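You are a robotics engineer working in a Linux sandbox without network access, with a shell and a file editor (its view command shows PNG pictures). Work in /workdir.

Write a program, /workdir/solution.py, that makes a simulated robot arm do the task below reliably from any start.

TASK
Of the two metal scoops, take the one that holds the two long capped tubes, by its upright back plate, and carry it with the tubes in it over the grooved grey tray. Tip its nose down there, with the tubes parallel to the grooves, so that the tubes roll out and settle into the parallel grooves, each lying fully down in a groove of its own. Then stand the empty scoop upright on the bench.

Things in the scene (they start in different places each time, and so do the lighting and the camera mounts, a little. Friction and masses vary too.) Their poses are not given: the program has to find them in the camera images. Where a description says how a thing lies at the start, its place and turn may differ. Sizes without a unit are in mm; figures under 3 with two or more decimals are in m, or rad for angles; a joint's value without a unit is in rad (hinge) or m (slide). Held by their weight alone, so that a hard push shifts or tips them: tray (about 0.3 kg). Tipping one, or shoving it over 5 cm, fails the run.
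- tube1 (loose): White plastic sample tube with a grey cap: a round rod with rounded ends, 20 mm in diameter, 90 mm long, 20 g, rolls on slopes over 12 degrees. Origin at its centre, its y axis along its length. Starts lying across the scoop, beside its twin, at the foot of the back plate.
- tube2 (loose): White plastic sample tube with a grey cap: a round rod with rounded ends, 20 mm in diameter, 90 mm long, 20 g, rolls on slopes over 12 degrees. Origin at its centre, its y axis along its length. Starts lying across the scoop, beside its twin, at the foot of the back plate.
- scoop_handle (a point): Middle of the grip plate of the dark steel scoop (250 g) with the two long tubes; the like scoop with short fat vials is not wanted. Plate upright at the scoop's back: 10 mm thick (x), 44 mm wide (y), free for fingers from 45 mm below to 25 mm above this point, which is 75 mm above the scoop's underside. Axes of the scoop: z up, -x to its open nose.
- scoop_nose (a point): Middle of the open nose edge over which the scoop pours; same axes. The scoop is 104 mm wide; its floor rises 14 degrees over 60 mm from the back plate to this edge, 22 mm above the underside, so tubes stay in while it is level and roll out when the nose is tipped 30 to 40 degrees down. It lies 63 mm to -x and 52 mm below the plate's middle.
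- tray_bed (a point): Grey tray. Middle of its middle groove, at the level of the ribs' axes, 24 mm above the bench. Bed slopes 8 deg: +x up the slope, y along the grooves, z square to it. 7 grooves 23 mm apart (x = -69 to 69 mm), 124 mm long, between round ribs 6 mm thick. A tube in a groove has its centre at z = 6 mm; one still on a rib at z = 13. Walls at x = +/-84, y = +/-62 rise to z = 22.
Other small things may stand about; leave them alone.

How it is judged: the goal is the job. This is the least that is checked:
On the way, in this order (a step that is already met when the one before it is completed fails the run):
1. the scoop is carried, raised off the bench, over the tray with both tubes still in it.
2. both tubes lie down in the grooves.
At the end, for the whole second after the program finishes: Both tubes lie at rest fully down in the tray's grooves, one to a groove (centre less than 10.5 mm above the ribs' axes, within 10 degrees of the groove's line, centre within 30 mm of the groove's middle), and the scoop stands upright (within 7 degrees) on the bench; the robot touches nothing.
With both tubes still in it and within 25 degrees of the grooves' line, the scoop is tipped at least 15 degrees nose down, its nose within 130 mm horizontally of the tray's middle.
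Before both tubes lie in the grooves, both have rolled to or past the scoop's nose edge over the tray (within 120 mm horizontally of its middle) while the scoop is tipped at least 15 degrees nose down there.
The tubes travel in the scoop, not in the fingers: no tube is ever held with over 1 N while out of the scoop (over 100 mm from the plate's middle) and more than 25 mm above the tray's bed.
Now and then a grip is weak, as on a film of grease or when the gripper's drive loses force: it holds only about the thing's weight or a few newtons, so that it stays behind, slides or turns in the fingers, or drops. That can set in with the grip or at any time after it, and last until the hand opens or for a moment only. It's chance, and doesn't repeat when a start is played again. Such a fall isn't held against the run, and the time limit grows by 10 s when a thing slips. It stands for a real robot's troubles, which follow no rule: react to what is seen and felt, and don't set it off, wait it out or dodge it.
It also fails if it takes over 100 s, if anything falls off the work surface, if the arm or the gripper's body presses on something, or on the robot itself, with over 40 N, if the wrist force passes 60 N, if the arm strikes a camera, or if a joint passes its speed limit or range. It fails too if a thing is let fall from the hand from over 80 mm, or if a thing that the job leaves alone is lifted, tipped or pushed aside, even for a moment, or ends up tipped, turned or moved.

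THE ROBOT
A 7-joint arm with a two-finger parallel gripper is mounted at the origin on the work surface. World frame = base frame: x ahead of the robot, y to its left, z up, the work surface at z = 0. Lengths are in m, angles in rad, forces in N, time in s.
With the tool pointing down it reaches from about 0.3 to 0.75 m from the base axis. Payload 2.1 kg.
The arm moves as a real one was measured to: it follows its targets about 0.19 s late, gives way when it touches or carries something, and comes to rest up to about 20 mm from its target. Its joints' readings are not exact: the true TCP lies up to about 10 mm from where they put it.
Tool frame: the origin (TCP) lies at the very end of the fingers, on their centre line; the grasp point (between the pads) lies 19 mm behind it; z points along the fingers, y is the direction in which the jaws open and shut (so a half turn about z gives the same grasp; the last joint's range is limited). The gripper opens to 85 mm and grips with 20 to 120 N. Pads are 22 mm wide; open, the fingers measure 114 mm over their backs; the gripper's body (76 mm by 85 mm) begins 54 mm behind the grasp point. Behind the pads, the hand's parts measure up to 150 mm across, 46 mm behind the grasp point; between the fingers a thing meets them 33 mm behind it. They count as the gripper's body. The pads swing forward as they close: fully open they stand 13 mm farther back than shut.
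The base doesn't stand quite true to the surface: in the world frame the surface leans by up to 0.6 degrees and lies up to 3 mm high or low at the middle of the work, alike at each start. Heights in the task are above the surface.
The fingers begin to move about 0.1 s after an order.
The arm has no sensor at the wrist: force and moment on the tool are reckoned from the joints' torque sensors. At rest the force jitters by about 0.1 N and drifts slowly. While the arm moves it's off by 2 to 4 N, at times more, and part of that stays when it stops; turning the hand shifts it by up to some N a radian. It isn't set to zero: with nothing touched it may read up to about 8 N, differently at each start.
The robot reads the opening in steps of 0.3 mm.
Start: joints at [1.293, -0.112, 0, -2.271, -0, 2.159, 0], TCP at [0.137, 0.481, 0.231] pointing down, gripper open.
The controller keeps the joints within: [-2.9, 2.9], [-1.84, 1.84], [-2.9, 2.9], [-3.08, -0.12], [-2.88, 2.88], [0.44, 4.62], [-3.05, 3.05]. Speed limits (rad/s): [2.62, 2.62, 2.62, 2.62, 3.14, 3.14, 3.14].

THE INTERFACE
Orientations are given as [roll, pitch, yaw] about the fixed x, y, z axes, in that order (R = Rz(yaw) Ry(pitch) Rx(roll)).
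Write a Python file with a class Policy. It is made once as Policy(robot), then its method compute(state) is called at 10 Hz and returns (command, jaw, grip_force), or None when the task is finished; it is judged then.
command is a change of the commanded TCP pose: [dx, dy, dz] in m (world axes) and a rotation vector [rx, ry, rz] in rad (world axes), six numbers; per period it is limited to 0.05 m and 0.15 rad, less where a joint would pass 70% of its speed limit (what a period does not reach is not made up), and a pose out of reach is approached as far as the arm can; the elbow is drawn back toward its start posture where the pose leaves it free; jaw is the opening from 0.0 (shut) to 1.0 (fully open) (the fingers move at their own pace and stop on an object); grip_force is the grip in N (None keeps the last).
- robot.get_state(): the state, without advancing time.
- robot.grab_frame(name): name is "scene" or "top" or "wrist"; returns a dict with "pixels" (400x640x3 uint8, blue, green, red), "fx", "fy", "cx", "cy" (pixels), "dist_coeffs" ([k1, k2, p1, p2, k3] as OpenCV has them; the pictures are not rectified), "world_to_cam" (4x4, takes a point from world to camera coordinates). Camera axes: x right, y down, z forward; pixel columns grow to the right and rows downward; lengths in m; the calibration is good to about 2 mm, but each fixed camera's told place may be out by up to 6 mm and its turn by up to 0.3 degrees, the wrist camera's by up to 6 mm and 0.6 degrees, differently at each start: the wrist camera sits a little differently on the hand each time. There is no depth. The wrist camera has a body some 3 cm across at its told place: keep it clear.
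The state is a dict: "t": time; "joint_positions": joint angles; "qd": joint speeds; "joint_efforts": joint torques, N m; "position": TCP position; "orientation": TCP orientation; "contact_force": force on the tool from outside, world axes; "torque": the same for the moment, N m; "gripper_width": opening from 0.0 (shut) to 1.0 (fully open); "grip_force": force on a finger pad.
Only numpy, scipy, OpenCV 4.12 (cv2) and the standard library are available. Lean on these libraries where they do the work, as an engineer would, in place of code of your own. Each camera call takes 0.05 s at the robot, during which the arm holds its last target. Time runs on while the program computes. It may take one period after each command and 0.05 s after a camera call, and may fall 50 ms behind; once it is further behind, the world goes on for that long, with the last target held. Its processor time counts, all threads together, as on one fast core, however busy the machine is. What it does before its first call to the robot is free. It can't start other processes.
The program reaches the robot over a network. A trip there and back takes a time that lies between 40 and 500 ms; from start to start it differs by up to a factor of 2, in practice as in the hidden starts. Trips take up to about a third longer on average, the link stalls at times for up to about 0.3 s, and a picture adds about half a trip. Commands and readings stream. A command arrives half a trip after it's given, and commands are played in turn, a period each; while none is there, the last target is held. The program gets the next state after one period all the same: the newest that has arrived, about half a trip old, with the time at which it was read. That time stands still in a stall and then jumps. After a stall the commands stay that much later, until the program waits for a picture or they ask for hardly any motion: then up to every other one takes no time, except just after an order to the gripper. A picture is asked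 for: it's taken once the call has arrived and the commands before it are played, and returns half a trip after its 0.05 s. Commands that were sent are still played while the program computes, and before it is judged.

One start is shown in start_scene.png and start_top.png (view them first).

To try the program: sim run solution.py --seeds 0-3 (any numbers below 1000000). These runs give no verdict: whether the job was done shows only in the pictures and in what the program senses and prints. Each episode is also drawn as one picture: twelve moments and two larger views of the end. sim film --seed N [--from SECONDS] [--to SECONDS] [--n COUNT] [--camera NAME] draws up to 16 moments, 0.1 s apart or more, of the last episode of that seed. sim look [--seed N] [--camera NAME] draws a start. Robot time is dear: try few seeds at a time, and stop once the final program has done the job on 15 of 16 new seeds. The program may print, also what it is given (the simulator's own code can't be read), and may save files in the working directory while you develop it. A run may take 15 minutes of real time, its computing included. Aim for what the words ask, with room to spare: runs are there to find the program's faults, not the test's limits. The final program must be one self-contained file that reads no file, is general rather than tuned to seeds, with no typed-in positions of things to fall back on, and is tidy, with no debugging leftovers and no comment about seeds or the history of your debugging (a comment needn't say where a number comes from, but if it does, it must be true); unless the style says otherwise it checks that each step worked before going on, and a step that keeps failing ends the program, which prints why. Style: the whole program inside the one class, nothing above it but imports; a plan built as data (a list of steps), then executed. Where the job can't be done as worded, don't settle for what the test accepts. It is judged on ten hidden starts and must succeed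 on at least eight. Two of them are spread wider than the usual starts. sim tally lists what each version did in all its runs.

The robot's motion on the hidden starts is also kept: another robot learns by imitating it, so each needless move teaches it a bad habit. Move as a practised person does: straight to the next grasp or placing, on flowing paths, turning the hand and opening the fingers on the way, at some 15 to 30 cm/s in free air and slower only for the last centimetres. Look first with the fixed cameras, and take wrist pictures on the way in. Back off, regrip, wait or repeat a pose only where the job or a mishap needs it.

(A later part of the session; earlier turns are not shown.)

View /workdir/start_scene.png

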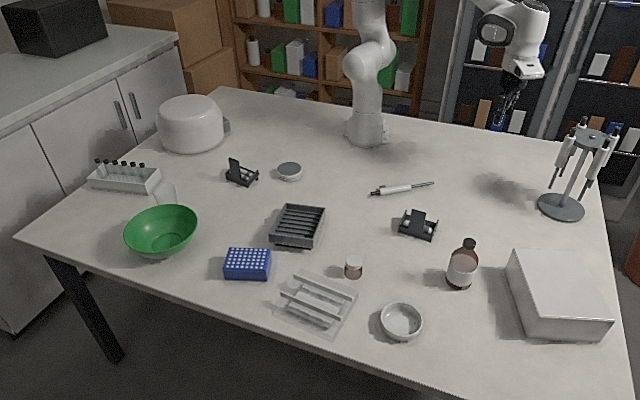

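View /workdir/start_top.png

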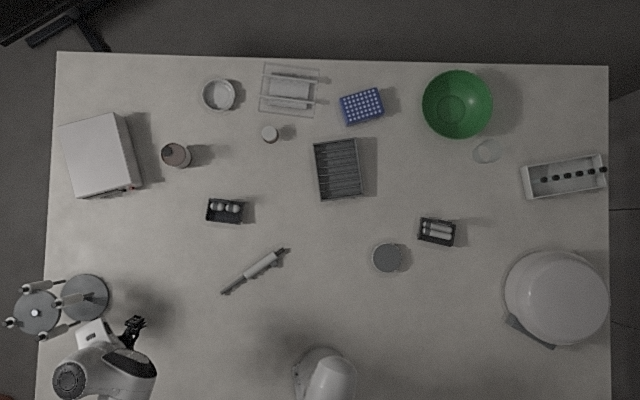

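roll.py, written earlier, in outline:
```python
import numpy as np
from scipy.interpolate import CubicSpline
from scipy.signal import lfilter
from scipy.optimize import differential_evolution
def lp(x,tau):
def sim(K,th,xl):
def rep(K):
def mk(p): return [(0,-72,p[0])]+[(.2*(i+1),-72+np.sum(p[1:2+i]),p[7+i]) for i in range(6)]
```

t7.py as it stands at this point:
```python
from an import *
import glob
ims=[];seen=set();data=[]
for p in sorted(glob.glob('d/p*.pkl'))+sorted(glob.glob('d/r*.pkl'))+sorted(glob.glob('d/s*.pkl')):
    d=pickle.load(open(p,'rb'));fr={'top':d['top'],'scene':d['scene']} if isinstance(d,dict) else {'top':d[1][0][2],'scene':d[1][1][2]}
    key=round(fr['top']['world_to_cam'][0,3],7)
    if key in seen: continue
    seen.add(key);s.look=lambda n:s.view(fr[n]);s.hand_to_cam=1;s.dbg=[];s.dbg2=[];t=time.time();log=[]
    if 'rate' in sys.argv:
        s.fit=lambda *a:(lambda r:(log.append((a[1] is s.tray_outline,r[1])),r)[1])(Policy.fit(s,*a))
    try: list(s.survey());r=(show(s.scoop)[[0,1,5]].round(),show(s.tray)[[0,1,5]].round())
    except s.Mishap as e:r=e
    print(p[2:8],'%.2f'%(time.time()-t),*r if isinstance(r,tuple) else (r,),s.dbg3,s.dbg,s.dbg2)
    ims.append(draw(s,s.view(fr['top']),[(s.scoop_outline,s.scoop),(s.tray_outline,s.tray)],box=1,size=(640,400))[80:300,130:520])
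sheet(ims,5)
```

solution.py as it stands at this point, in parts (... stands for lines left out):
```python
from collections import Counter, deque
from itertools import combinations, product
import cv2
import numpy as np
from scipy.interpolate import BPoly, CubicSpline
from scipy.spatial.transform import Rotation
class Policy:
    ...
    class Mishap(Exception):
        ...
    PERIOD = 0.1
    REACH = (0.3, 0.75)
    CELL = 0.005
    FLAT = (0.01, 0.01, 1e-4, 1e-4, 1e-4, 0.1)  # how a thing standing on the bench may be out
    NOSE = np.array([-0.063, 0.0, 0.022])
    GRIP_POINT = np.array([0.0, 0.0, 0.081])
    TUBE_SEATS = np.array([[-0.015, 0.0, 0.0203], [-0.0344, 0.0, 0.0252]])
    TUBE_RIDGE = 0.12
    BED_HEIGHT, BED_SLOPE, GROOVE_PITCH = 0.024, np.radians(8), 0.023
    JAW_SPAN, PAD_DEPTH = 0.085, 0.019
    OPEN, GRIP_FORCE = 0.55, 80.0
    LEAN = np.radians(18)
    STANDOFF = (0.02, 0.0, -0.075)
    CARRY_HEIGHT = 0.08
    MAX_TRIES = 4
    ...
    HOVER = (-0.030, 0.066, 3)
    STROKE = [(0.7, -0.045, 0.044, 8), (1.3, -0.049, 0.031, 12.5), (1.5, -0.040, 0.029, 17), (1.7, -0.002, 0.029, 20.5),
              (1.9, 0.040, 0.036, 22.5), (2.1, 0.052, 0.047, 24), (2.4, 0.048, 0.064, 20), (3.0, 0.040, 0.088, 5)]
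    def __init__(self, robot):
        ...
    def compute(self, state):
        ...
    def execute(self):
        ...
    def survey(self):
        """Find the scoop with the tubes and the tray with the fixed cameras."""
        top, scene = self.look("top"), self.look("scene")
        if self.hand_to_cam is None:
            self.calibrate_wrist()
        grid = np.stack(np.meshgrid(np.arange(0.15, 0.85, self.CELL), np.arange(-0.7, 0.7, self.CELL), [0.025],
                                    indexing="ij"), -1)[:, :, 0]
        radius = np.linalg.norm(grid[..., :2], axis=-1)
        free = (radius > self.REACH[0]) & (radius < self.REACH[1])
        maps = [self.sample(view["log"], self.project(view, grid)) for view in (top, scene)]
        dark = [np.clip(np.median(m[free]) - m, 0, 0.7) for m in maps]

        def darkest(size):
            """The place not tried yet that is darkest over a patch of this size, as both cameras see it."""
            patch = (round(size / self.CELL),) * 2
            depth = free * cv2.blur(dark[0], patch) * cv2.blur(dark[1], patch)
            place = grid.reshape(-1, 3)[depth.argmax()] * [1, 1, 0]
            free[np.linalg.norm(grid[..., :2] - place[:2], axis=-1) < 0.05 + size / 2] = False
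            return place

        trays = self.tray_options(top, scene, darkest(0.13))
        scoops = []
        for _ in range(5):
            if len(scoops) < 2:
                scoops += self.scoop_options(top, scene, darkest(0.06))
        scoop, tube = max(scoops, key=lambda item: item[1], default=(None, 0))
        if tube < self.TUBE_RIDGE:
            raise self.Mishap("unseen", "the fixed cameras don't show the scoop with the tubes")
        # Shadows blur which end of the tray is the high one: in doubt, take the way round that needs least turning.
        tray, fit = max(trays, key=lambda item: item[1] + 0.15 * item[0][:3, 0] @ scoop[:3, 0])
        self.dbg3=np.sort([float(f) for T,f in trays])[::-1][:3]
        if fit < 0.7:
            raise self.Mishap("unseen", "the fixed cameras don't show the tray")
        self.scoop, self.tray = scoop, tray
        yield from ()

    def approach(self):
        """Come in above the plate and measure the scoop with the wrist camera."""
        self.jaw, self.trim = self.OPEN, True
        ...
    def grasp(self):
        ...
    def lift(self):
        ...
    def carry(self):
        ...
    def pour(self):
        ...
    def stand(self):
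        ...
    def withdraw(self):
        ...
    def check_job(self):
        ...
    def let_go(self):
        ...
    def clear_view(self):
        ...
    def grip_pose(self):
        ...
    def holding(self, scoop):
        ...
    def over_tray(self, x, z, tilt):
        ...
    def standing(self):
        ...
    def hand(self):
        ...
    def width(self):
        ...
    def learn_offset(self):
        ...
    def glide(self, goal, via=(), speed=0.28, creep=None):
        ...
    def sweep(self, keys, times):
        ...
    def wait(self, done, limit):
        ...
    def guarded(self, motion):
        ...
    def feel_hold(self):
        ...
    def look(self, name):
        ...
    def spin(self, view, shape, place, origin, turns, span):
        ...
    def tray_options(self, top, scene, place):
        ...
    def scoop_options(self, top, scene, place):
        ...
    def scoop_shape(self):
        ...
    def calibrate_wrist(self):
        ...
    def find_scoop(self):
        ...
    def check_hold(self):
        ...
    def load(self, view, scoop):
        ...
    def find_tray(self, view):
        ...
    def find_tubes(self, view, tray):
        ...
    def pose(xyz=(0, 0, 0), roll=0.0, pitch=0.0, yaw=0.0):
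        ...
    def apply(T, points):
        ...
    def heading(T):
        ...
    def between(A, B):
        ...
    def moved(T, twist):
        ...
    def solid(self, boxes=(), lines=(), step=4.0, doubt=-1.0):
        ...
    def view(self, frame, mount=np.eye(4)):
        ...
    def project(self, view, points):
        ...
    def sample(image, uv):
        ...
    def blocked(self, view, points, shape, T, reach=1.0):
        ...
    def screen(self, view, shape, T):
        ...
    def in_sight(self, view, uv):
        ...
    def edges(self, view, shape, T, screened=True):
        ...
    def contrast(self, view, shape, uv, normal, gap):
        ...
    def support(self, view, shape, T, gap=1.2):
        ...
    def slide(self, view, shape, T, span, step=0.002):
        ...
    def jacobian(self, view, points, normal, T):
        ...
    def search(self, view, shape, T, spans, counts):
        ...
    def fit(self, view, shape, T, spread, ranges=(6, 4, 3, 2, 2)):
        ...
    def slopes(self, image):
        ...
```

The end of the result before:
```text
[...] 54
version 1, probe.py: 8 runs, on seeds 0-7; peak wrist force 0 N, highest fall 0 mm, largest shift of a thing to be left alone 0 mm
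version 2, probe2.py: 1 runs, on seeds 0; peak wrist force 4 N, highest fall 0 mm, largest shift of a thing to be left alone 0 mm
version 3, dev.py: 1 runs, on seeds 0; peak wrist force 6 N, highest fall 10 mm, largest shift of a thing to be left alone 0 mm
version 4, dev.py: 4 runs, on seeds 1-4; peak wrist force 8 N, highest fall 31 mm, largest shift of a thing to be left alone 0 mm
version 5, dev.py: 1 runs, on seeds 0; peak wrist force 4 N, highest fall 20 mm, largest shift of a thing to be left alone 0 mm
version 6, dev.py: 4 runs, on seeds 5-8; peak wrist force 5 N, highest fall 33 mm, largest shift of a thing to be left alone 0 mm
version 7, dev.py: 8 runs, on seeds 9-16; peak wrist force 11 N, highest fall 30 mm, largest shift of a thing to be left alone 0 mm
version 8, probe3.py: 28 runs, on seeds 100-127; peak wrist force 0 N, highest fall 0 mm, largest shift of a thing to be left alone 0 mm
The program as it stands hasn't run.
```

```bash
cd /workdir && sed -n 288,445p solution.py
```

View /workdir/start_scene.png

```text
        gain = np.interp(speed, [0.004, 0.02, 0.08, 0.25], [0.08, 0.2, 0.17, 0.05])
        self.offset = np.clip(self.offset + gain * (error - self.offset), -0.03 / scale, 0.03 / scale)

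    def glide(self, goal, via=(), speed=0.28, creep=None):
        """Move along a Bezier curve, turning evenly and easing in and out; slow to creep for the last centimetres."""
        start, turn = self.target, self.between(self.target, goal)[3:]
        curve = BPoly(np.array([start[:3, 3], *via, goal[:3, 3]])[:, None], [0, 1])(np.linspace(0, 1, 60))
        arc = np.r_[0, np.cumsum(np.linalg.norm(np.diff(curve, axis=0), axis=1) + 1e-9)]
        left, pace = max(arc[-1], speed * np.linalg.norm(turn) / 0.7), []
        while left > 0:
            pace.append(min(left, self.PERIOD * min(speed, creep + 2.5 * left if creep else speed)))
            left -= pace[-1]
        pace = np.convolve(pace, np.hanning(np.clip(len(pace), 3, 6) + 1)[1:-1])
        for share in np.cumsum(pace) / pace.sum():
            place = np.array([np.interp(share * arc[-1], arc, c) for c in curve.T])
            turned = min(1.0, 1.12 * share) if creep else share
            yield self.moved(start, np.r_[place - start[:3, 3], turned * turn])

    def sweep(self, keys, times):
        """Move smoothly through poses at given times."""
        start = self.target
        spline = CubicSpline([0, *times], [self.between(start, T) for T in (start, *keys)], bc_type="clamped")
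        for t in np.arange(self.PERIOD, times[-1] + 1e-6, self.PERIOD):
            yield self.moved(start, spline(t))

    def wait(self, done, limit):
        for _ in range(round(limit / self.PERIOD)):
            if done():
                return
            yield self.target

    def guarded(self, motion):
        """Make a move with the scoop, watching that it stays in the fingers."""
        for target in motion:
            self.feel_hold()
            yield target

    def feel_hold(self):
        if self.width() < 0.005:
            scoop = self.hand() @ self.held
            self.scoop = self.pose((*scoop[:2, 3], self.home[2, 3]), yaw=self.heading(scoop))
            self.held, self.fell = None, True
            raise self.Mishap("lost", "the scoop has slid out of the fingers")

    # ----------------------------------------------------------------- measuring

    def look(self, name):
        asked = self.state["t"]
        frame = self.robot.grab_frame(name)
        self.state = self.robot.get_state()
        if name == "scene":
            self.lag = np.clip((self.state["t"] - asked - 0.05) / 1.5, 0.05, 0.6) + 0.38
        if name != "wrist":
            return self.view(frame)
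        if self.hand_to_cam is None:
            self.hand_to_cam = frame["world_to_cam"] @ self.hand()
        view = self.view(frame, self.mount)
        view["hand"] = np.linalg.inv(frame["world_to_cam"]) @ self.hand_to_cam
        gap = self.width() * 500
        fingers = self.solid([box for s in (-1, 1) for box in (
            ((-12, 12), sorted((gap * s, (gap + 16) * s)), (-45, 1)),
            ((-15, 15), sorted((gap * s, 75 * s)), (-110, -48)))], step=200)
        self.screen(view, fingers, view["hand"])
        return view

    def spin(self, view, shape, place, origin, turns, span):
        """The shape tried round about a place on the bench at each turn (deg), best match first."""
        tries = (self.slide(view, shape, self.pose(place, yaw=np.radians(turn)) @ origin, span, 0.005) for turn in turns)
        return [T for T, _ in sorted(tries, key=lambda item: -item[1])]

    def tray_options(self, top, scene, place):
        """Poses the tray may have near a place, each with how well its outline fits the two pictures (up to 2)."""
        bed, shape, options = self.pose((0, 0, self.BED_HEIGHT), pitch=-self.BED_SLOPE), self.tray_outline, []
        rough = self.spin(top, shape, place, bed, range(-90, 90, 6), 0.035)
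        across = next(T for T in rough if abs(T[:3, 1] @ rough[0][:3, 1]) < 0.7)
        for T, turn in product((rough[0], across), (0, np.pi)):
            T, above = self.fit(top, shape, self.pose((*T[:2, 3], 0), yaw=self.heading(T) + turn) @ bed, self.FLAT, (3, 2))
            beside, _ = self.slide(scene, shape, T, 0.027, 0.003)
            options.append((T, above + self.fit(scene, shape, beside, self.FLAT, (2,))[1]))
        return options

    def scoop_options(self, top, scene, place):
        """The scoop near a place, if there is one, with how much its front seat looks like a long tube.

        The outline is sought in the slanting view: from above, glare on the floor can hide the nose.
        """
        rough = self.spin(scene, self.scoop_outline, place, self.pose((0.025, 0, 0)), range(0, 360, 12), 0.035)
        T, support = max((self.fit(scene, self.scoop_outline, T, self.FLAT, (3, 2, 2)) for T in rough[:2]),
                         key=lambda item: item[1])
        self.dbg2.append((round(float(support),2),int(1e3*np.linalg.norm(self.apply(T,(-.025,0,0))-place))))
        if support < 0.78:
            return []
        T0=T
        T, _ = self.slide(top, self.loaded_shape, T, 0.026, 0.002)
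        T, _ = self.fit(top, self.loaded_shape, T, self.FLAT[:5] + (0.01,), (2,))
        self.dbg.append((round(float(self.load(top, T)[1]),2),((T-T0)[:2,3]*1e3).round()))
        return [(T, self.load(top, T)[1])]

    def scoop_shape(self):
        return self.loaded_shape if self.loaded else self.empty_shape

    def calibrate_wrist(self):
        """Correct the wrist camera's told place by where it sees the open pads."""
        view = self.look("wrist")
        view["free"][:] = 1
        seen, _ = self.slide(view, self.pad_shape, view["hand"], 0.008, 0.001)
        seen, support = self.fit(view, self.pad_shape, seen, [0.005] * 3 + [1e-4] * 3, (10, 6, 4, 3, 2))
        if support > 0.5:
            self.mount = self.pose(view["to_cam"][:3, :3] @ (seen - view["hand"])[:3, 3])

    def find_scoop(self):
        """Measure the free scoop; after a fall it may lean, or lie on the tray."""
        view, shape = self.look("wrist"), self.scoop_shape()
        if self.fell:
            starts = [self.moved(self.scoop @ self.pose(roll=roll, pitch=pitch, yaw=yaw), [0, 0, z, 0, 0, 0])
                      for z, roll, pitch, yaw in product((0, 0.025, 0.05), (0, -0.35, 0.35), (0, -0.25), (0, -0.25, 0.25))]
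            span, step, spread = 0.06, 0.004, [0.02, 0.02, 0.02, 0.2, 0.2, 0.2]
        else:
            starts, span, step, spread = [self.scoop], 0.033, 0.003, [0.01, 0.01, 0.008, 0.01, 0.01, 0.05]
        starts = sorted((self.slide(view, shape, T, span, step) for T in starts), key=lambda item: -item[1])[:8]
        scoop, support = max((self.fit(view, shape, T, spread, (10, 7, 5, 3, 2, 2)) for T, _ in starts),
                             key=lambda item: item[1])
        if support < 0.45:
            raise self.Mishap("unseen", "the wrist camera doesn't show the scoop")
        self.scoop, self.fell = scoop, False

    def check_hold(self):
        """Measure how the scoop sits in the hand and whether it holds tubes. Returns the picture."""
        view = self.look("wrist")
        self.feel_hold()
        expected = view["hand"] @ self.held
        scoop, _ = self.fit(view, self.scoop_shape(), expected, [0.002, 0.005, 0.005, 0.03, 0.02, 0.02], (6, 4, 3, 2))
        self.held = np.linalg.inv(view["hand"]) @ scoop
        self.loaded = self.load(view, scoop).max() > 0.12
        self.screen(view, self.scoop_outline, scoop)
        return view

    def load(self, view, scoop):
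        """For each seat in the scoop, how much brighter a tube's back would be than the creases beside it."""
        ridges = []
        for seat in self.TUBE_SEATS:
            grid = np.stack(np.meshgrid(np.linspace(-0.012, 0.012, 13), np.linspace(-0.034, 0.034, 15), [0.0]), -1)[:, :, 0]
            uv = self.project(view, self.apply(scoop, seat + grid))
            shade, seen = self.sample(view["log"], uv), self.in_sight(view, uv).all(1)
            ridge = shade[:, 4:9].mean(1) - np.maximum(shade[:, :3].min(1), shade[:, -3:].min(1))
            ridges.append(np.median(ridge[seen]) if seen.any() else 0.0)
        return np.array(ridges)

    def find_tray(self, view):
        tray, score = self.search(view, self.rim_shape, self.tray, [0.016, 0.016, 0.009, 0, 0, 0.025], [27, 23, 11, 1, 1, 5])
        if score < 0.1:
            raise self.Mishap("tray", "the wrist camera doesn't show the tray")
        self.tray, _ = self.fit(view, self.rim_shape, tray, [0.002, 0.002, 0.002, 0.003, 0.003, 0.01], (2, 2))

    def find_tubes(self, view, tray):
        """Up to two tubes seen in the tray, as (x, y, turn from the grooves' line) on the bed."""
        cell = 0.0015
        xs, ys = np.arange(-64, 65) * cell, np.arange(-48, 49) * cell
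```

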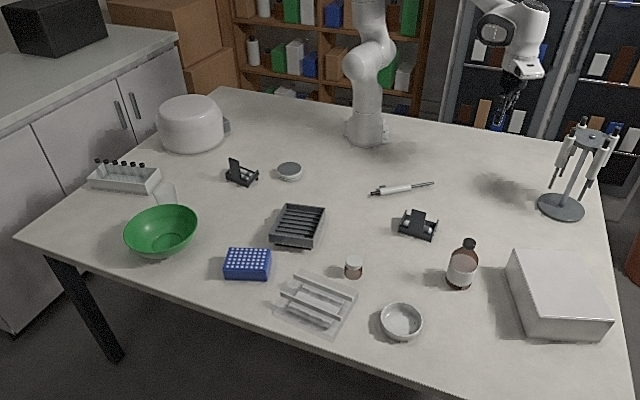

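```bash
cd /workdir && cp solution.py old1.py && python3 - <<'E'
t=open('solution.py').read()
def rep(a,b):
    global t
    assert t.count(a)==1,a
    t=t.replace(a,b)
rep('''        def darkest(size):
            """The place not tried yet that is darkest over a patch of this size, as both cameras see it."""
            patch = (round(size / self.CELL),) * 2
            depth = free * cv2.blur(dark[0], patch) * cv2.blur(dark[1], patch)
            place = grid.reshape(-1, 3)[depth.argmax()] * [1, 1, 0]
            free[np.linalg.norm(grid[..., :2] - place[:2], axis=-1) < 0.05 + size / 2] = False
            return place

        trays = self.tray_options(top, scene, darkest(0.13))
        scoops = []
        for _ in range(5):
            if len(scoops) < 2:
                scoops += self.scoop_options(top, scene, darkest(0.06))
''','''        def darkest(size):
            """The place not ruled out yet that is darkest over a patch of this size, as both cameras see it."""
            patch = (round(size / self.CELL),) * 2
            depth = free * cv2.blur(dark[0], patch) * cv2.blur(dark[1], patch)
            return grid.reshape(-1, 3)[depth.argmax()] * [1, 1, 0]

        def rule_out(place, reach):
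            free[np.linalg.norm(grid[..., :2] - place[:2], axis=-1) < reach] = False

        place = darkest(0.13)
        trays, scoops = self.tray_options(top, scene, place), []
        rule_out(place, 0.115)
        for _ in range(8):
            place = darkest(0.06)
            found = self.scoop_options(top, scene, place)
            rule_out(place, 0.045)
            for scoop, _ in found:
                rule_out(self.apply(scoop, self.TUBE_SEATS[1]), 0.1)
            scoops += found
            if len(scoops) == 2:
                break
''')
rep("        self.dbg3=np.sort([float(f) for T,f in trays])[::-1][:3]\n","")
rep("        self.dbg2.append((round(float(support),2),int(1e3*np.linalg.norm(self.apply(T,(-.025,0,0))-place))))\n","")
rep("        T0=T\n","")
rep("        self.dbg.append((round(float(self.load(top, T)[1]),2),((T-T0)[:2,3]*1e3).round()))\n","")
rep("range(0, 360, 12), 0.035)","range(0, 360, 12), 0.045)")
rep("T, 0.026, 0.002)","T, 0.032, 0.002)")
open('solution.py','w').write(t)
t=open('t7.py').read()
rep(",s.dbg3,s.dbg,s.dbg2)",",s.dbg)")
rep("    if 'rate' in","    s.scoop_options=lambda *a:(lambda r:(s.dbg.append((np.round(a[2][:2]*1e3).astype(int).tolist(),[(np.round(T[:2,3]*1e3).astype(int).tolist(),round(float(q),2)) for T,q in r])),r)[1])(Policy.scoop_options(s,*a))\n    if 'rate' in")
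open('t7.py','w').write(t)
E
python3 t7.py
cat > r2.py <<'E'
from roll import *
print();rep([(0,-40,3),(0.7,-56,7),(1.1,-59,11),(1.3,-60,14.5),(1.5,-56,18.3),(1.7,-19,20),(1.9,28,21.5),(2.1,50,24),(2.4,48,20)])
print();rep([(0,-40,3),(0.7,-56,7),(1.1,-59,10.5),(1.3,-60,14),(1.5,-55,18.5),(1.7,-16,20),(1.9,31,21),(2.1,51,23),(2.4,48,20)])
print();rep([(0,-40,3),(0.7,-56,7),(1.1,-59,10.5),(1.3,-60,13.5),(1.5,-54,18.5),(1.7,-14,20),(1.9,34,20.5),(2.1,52,23),(2.4,48,20)])
E
python3 r2.py
```

```text
p0.pkl 1.27 [ 566. -307.   11.] [458.  80. -16.] [([560, 320], [([581, 338], -0.86)]), ([545, -335], [([566, -307], 0.34)])]
p1.pkl 1.63 [ 422. -303.   -1.] [584.  21.  16.] [([485, 340], [([520, 345], -0.29)]), ([200, 695], []), ([400, -325], [([422, -303], 0.33)])]
p2.pkl 0.82 [ 506. -306.  -16.] [501.  82. -14.] [([560, 325], [([589, 335], -0.85)]), ([470, -320], [([506, -306], 0.33)])]
p3.pkl 1.20 [ 582. -256.  -16.] [506. -20.   2.] [([480, 315], [([504, 310], -0.7)]), ([550, -275], [([582, -256], 0.33)])]
p4.pkl 1.14 [ 528. -243.  -24.] [516.  88. -15.] [([500, 240], [([526, 264], -0.42)]), ([515, -260], [([528, -243], 0.34)])]
p5.pkl 2.80 [525. 308.  12.] [611.  37.  -5.] [([500, -305], [([527, -289], -0.27)]), ([150, -560], []), ([700, 5], []), ([195, -550], []), ([705, 50], []), ([495, 325], [([525, 308], 0.32)])]
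p6.pkl 1.18 [474. 216. -22.] [583.  70.  -6.] [([445, -280], [([474, -264], -0.56)]), ([435, 195], [([474, 216], 0.42)])]
p7.pkl 1.07 [ 512. -334.   -6.] [634. -18. -10.] [([490, 345], [([511, 331], -0.78)]), ([480, -355], [([512, -334], 0.34)])]
r00922 1.22 [597. 383.  26.] [501.  22.   9.] [([435, -365], [([472, -366], -0.67)]), ([585, 350], [([597, 383], 0.3)])]
r02636 1.60 [ 647. -216.  -18.] [589. 132.  -8.] [([150, 695], []), ([475, 325], [([487, 352], -0.17)]), ([195, 695], []), ([610, -235], [([647, -216], 0.27)])]
r07460 1.14 [ 586. -291.  -12.] [516.  51. -11.] [([505, 225], [([537, 245], -0.51)]), ([565, -310], [([586, -291], 0.37)])]
r15088 1.69 [564. 317. -33.] [530. -77. -16.] [([550, -335], [([570, -307], -0.43)]), ([150, 695], []), ([195, 695], []), ([535, 295], [([564, 317], 0.33)])]
r32049 0.78 [466. 417.  12.] [610.  26.  12.] [([490, -325], [([522, -326], -0.71)]), ([450, 385], [([466, 417], 0.41)])]
r70222 0.76 [ 475. -199.   37.] [472.  20.  -5.] [([545, 245], [([563, 256], -0.43)]), ([440, -205], [([475, -199], 0.34)])]
r70640 1.21 [473. 210. -15.] [451.  25. -16.] [([480, -255], [([506, -231], -0.16)]), ([440, 195], [([473, 210], 0.41)])]
r78380 1.21 [ 602. -157.   25.] [596.  35. -12.] [([480, 280], [([507, 292], -0.44)]), ([570, -190], [([602, -157], 0.34)])]
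r90260 1.03 [582. 186.  -8.] [453.  10.   9.] [([505, -315], [([528, -302], -0.66)]), ([555, 165], [([582, 186], 0.32)])]
s00857 2.31 [611. 325. -10.] [566. 105.  -6.] [([490, -255], [([515, -256], -0.45)]), ([150, 695], []), ([195, 695], []), ([315, -170], []), ([720, -110], []), ([240, 695], []), ([740, -50], []), ([585, 355], [([611, 325], 0.33)])]
s02095 0.77 [591. 345. -14.] [561.   4.   5.] [([530, -360], [([558, -347], -0.59)]), ([565, 325], [([591, 345], 0.34)])]
s07366 1.10 [ 474. -221.   -8.] [586. -40.   0.] [([495, 305], [([518, 323], -0.48)]), ([450, -240], [([474, -221], 0.34)])]
s18681 0.84 [ 503. -399.   -5.] [440. -29.  -7.] [([510, 250], [([536, 272], -0.37)]), ([475, -420], [([503, -399], 0.33)])]
s19412 0.74 [493. 281.   1.] [628. -31. -12.] [([535, -300], [([554, -281], -0.58)]), ([470, 255], [([493, 281], 0.33)])]
s21030 1.59 [594. 303.   3.] [522. -65. -16.] [([550, -340], [([578, -327], -0.36)]), ([295, -175], []), ([610, -50], []), ([150, -540], []), ([565, 325], [([594, 303], 0.3)])]
s26566 1.04 [565. 278.   4.] [456. -71.  -2.] [([510, -335], [([539, -317], -0.48)]), ([545, 255], [([565, 278], 0.37)])]
s28071 1.81 [581. 367. -18.] [583.   2. -11.] [([550, -265], [([566, -251], -0.23)]), ([200, 680], []), ([150, 695], []), ([550, 355], [([581, 367], 0.29)])]
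s30154 1.54 [522. 323.  -9.] [ 602. -162.    7.] [([520, -355], [([550, -347], -0.39)]), ([150, 695], []), ([485, 300], [([522, 323], 0.4)])]
s39452 1.17 [588. 207.   8.] [ 592. -132.   12.] [([565, -350], [([584, -323], -0.44)]), ([565, 165], [([588, 207], 0.34)])]
s40939 1.17 [418. 362.  14.] [441.  63.  14.] [([470, -330], [([507, -328], -0.28)]), ([390, 380], [([418, 362], 0.36)])]
s42555 1.17 [ 427. -299.   11.] [440. -89.   7.] [([530, 220], [([559, 232], -0.8)]), ([405, -325], [([427, -299], 0.35)])]
s53134 1.20 [552. 312.  -5.] [503. -42. -17.] [([460, -300], [([481, -280], -0.54)]), ([530, 285], [([552, 312], 0.35)])]
s54038 1.07 [ 607. -352.   18.] [537.  38. -10.] [([545, 265], [([557, 297], -0.33)]), ([585, -385], [([607, -352], 0.34)])]
s58071 0.75 [604. 333.   3.] [551. -32.   0.] [([495, -350], [([515, -334], -0.59)]), ([575, 355], [([604, 333], 0.28)])]
s58706 0.76 [ 459. -325.  -20.] [ 485. -114.   -5.] [([495, 255], [([517, 273], -0.74)]), ([430, -345], [([459, -325], 0.35)])]
s60835 0.74 [ 567. -426.   -4.] [502.  19.   2.] [([515, 300], [([527, 326], -0.37)]), ([540, -445], [([567, -426], 0.29)])]
s64826 0.78 [ 597. -288.  -14.] [634. -74. -11.] [([485, 310], [([520, 322], -0.14)]), ([555, -315], [([597, -288], 0.32)])]
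s72949 1.29 [ 571. -346.  -15.] [494. 136.  15.] [([535, 310], [([555, 330], -0.18)]), ([150, 695], []), ([195, 695], []), ([540, -370], [([571, -346], 0.25)])]
s75361 0.75 [ 493. -391.  -36.] [465. -70.   3.] [([535, 340], [([550, 365], -0.23)]), ([495, -345], [([493, -391], 0.33)])]
s75984 0.75 [ 393. -271.   25.] [552.  39. -11.] [([370, -305], [([393, -271], 0.33)]), ([470, 350], [([476, 379], -0.17)])]
s82249 0.84 [ 492. -422.   -4.] [617.  15.   3.] [([480, 365], [([505, 363], -0.59)]), ([470, -445], [([492, -422], 0.31)])]
s82583 1.45 [431. 373.  39.] [478.  33.  17.] [([495, -325], [([518, -337], -0.76)]), ([245, 695], []), ([150, -550], []), ([395, 385], [([431, 373], 0.31)])]
s91531 0.76 [ 463. -438.  -26.] [502.  -9.  11.] [([460, -395], [([463, -438], 0.32)]), ([475, 280], [([501, 301], -0.17)])]
s92280 1.09 [472. 250.  23.] [ 539. -143.    5.] [([480, -300], [([507, -305], -0.53)]), ([430, 260], [([472, 250], 0.35)])]
s94137 1.51 [554. 272. -29.] [540. -46. -11.] [([510, -280], [([524, -252], -0.54)]), ([150, -550], []), ([545, 250], [([554, 272], 0.4)])]
s98010 1.43 [471. 461.   9.] [459. -68.   8.] [([560, -300], [([581, -309], -0.46)]), ([190, 695], []), ([455, 435], [([471, 461], 0.44)])]
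s99696 1.91 [ 484. -332.    3.] [439.  -5.  -5.] [([500, 260], [([518, 283], -0.17)]), ([150, 695], []), ([195, 695], []), ([460, -355], [([484, -332], 0.36)])]
(13.5, 0.03) [[-19.91, 19.31, 0.22, 0.18, -22.85], [-4.94, 20.38, 0.3, 0.21, -11.95]] sep 11 0.67
(13.5, 0.1) [[-24.3, 19.6, 0.22, 0.16, -29.48], [-11.31, 20.61, 0.3, 0.18, -20.47]] sep 9 0.56
(15, 0.03) [[-10.58, 20.02, 0.21, 0.2, -11.16], [6.78, 21.04, 0.26, 0.21, 2.0]] sep 13 0.67
(15, 0.1) [[-15.78, 20.3, 0.21, 0.17, -18.66], [-0.61, 21.26, 0.27, 0.19, -7.39]] sep 11 0.56
(16.5, 0.03) [[1.38, 20.74, 0.18, 0.21, 2.46], [21.21, 21.84, 0.22, 0.18, 16.67]] sep 14 0.67
(16.5, 0.1) [[-4.94, 21.0, 0.18, 0.19, -6.04], [12.43, 22.04, 0.23, 0.17, 6.65]] sep 13 0.56

(13.5, 0.03) [[-43.87, 19.03, 0.23, 0.15, -49.96], [-31.35, 19.61, 0.31, 0.19, -41.08]] sep 9 0.76
(13.5, 0.1) [[-46.5, 19.18, 0.23, 0.12, -54.55], [-35.74, 19.74, 0.31, 0.16, -47.0]] sep 8 0.63
(15, 0.03) [[-36.64, 19.41, 0.22, 0.18, -39.49], [-21.22, 19.95, 0.29, 0.21, -26.73]] sep 13 0.76
(15, 0.1) [[-39.62, 19.57, 0.21, 0.15, -44.52], [-26.04, 20.1, 0.28, 0.19, -33.42]] sep 11 0.63
(16.5, 0.03) [[-27.37, 19.75, 0.2, 0.2, -26.96], [-8.36, 20.35, 0.25, 0.22, -10.5]] sep 16 0.76
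(16.5, 0.1) [[-30.65, 19.94, 0.19, 0.18, -32.34], [-13.67, 20.58, 0.25, 0.2, -17.72]] sep 15 0.63

(13.5, 0.03) [[-41.88, 19.17, 0.24, 0.16, -47.37], [-28.84, 19.66, 0.32, 0.2, -38.11]] sep 9 0.78
(13.5, 0.1) [[-44.73, 19.31, 0.23, 0.13, -52.26], [-33.49, 19.76, 0.31, 0.17, -44.47]] sep 8 0.64
(15, 0.03) [[-34.78, 19.48, 0.22, 0.19, -37.16], [-18.94, 19.89, 0.29, 0.22, -24.1]] sep 13 0.78
(15, 0.1) [[-38.03, 19.61, 0.22, 0.16, -42.51], [-24.07, 20.01, 0.28, 0.19, -31.13]] sep 11 0.64
(16.5, 0.03) [[-25.69, 19.74, 0.2, 0.21, -24.9], [-6.29, 20.16, 0.25, 0.22, -8.12]] sep 17 0.78
(16.5, 0.1) [[-29.27, 19.88, 0.2, 0.18, -30.63], [-11.93, 20.32, 0.25, 0.2, -15.65]] sep 15 0.64

(13.5, 0.03) [[-39.83, 19.25, 0.24, 0.17, -44.7], [-26.27, 19.67, 0.32, 0.21, -34.99]] sep 10 0.78
(13.5, 0.1) [[-42.93, 19.39, 0.23, 0.14, -49.9], [-31.21, 19.73, 0.31, 0.18, -41.76]] sep 8 0.65
(15, 0.03) [[-32.55, 19.52, 0.22, 0.19, -34.32], [-16.18, 19.81, 0.29, 0.23, -20.79]] sep 14 0.78
(15, 0.1) [[-36.11, 19.63, 0.22, 0.17, -40.06], [-21.67, 19.86, 0.28, 0.2, -28.22]] sep 12 0.65
(16.5, 0.03) [[-23.26, 19.72, 0.2, 0.22, -21.88], [-3.26, 19.95, 0.24, 0.23, -4.57]] sep 17 0.78
(16.5, 0.1) [[-27.23, 19.79, 0.2, 0.19, -28.05], [-9.31, 20.04, 0.24, 0.21, -12.53]] sep 16 0.65
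```

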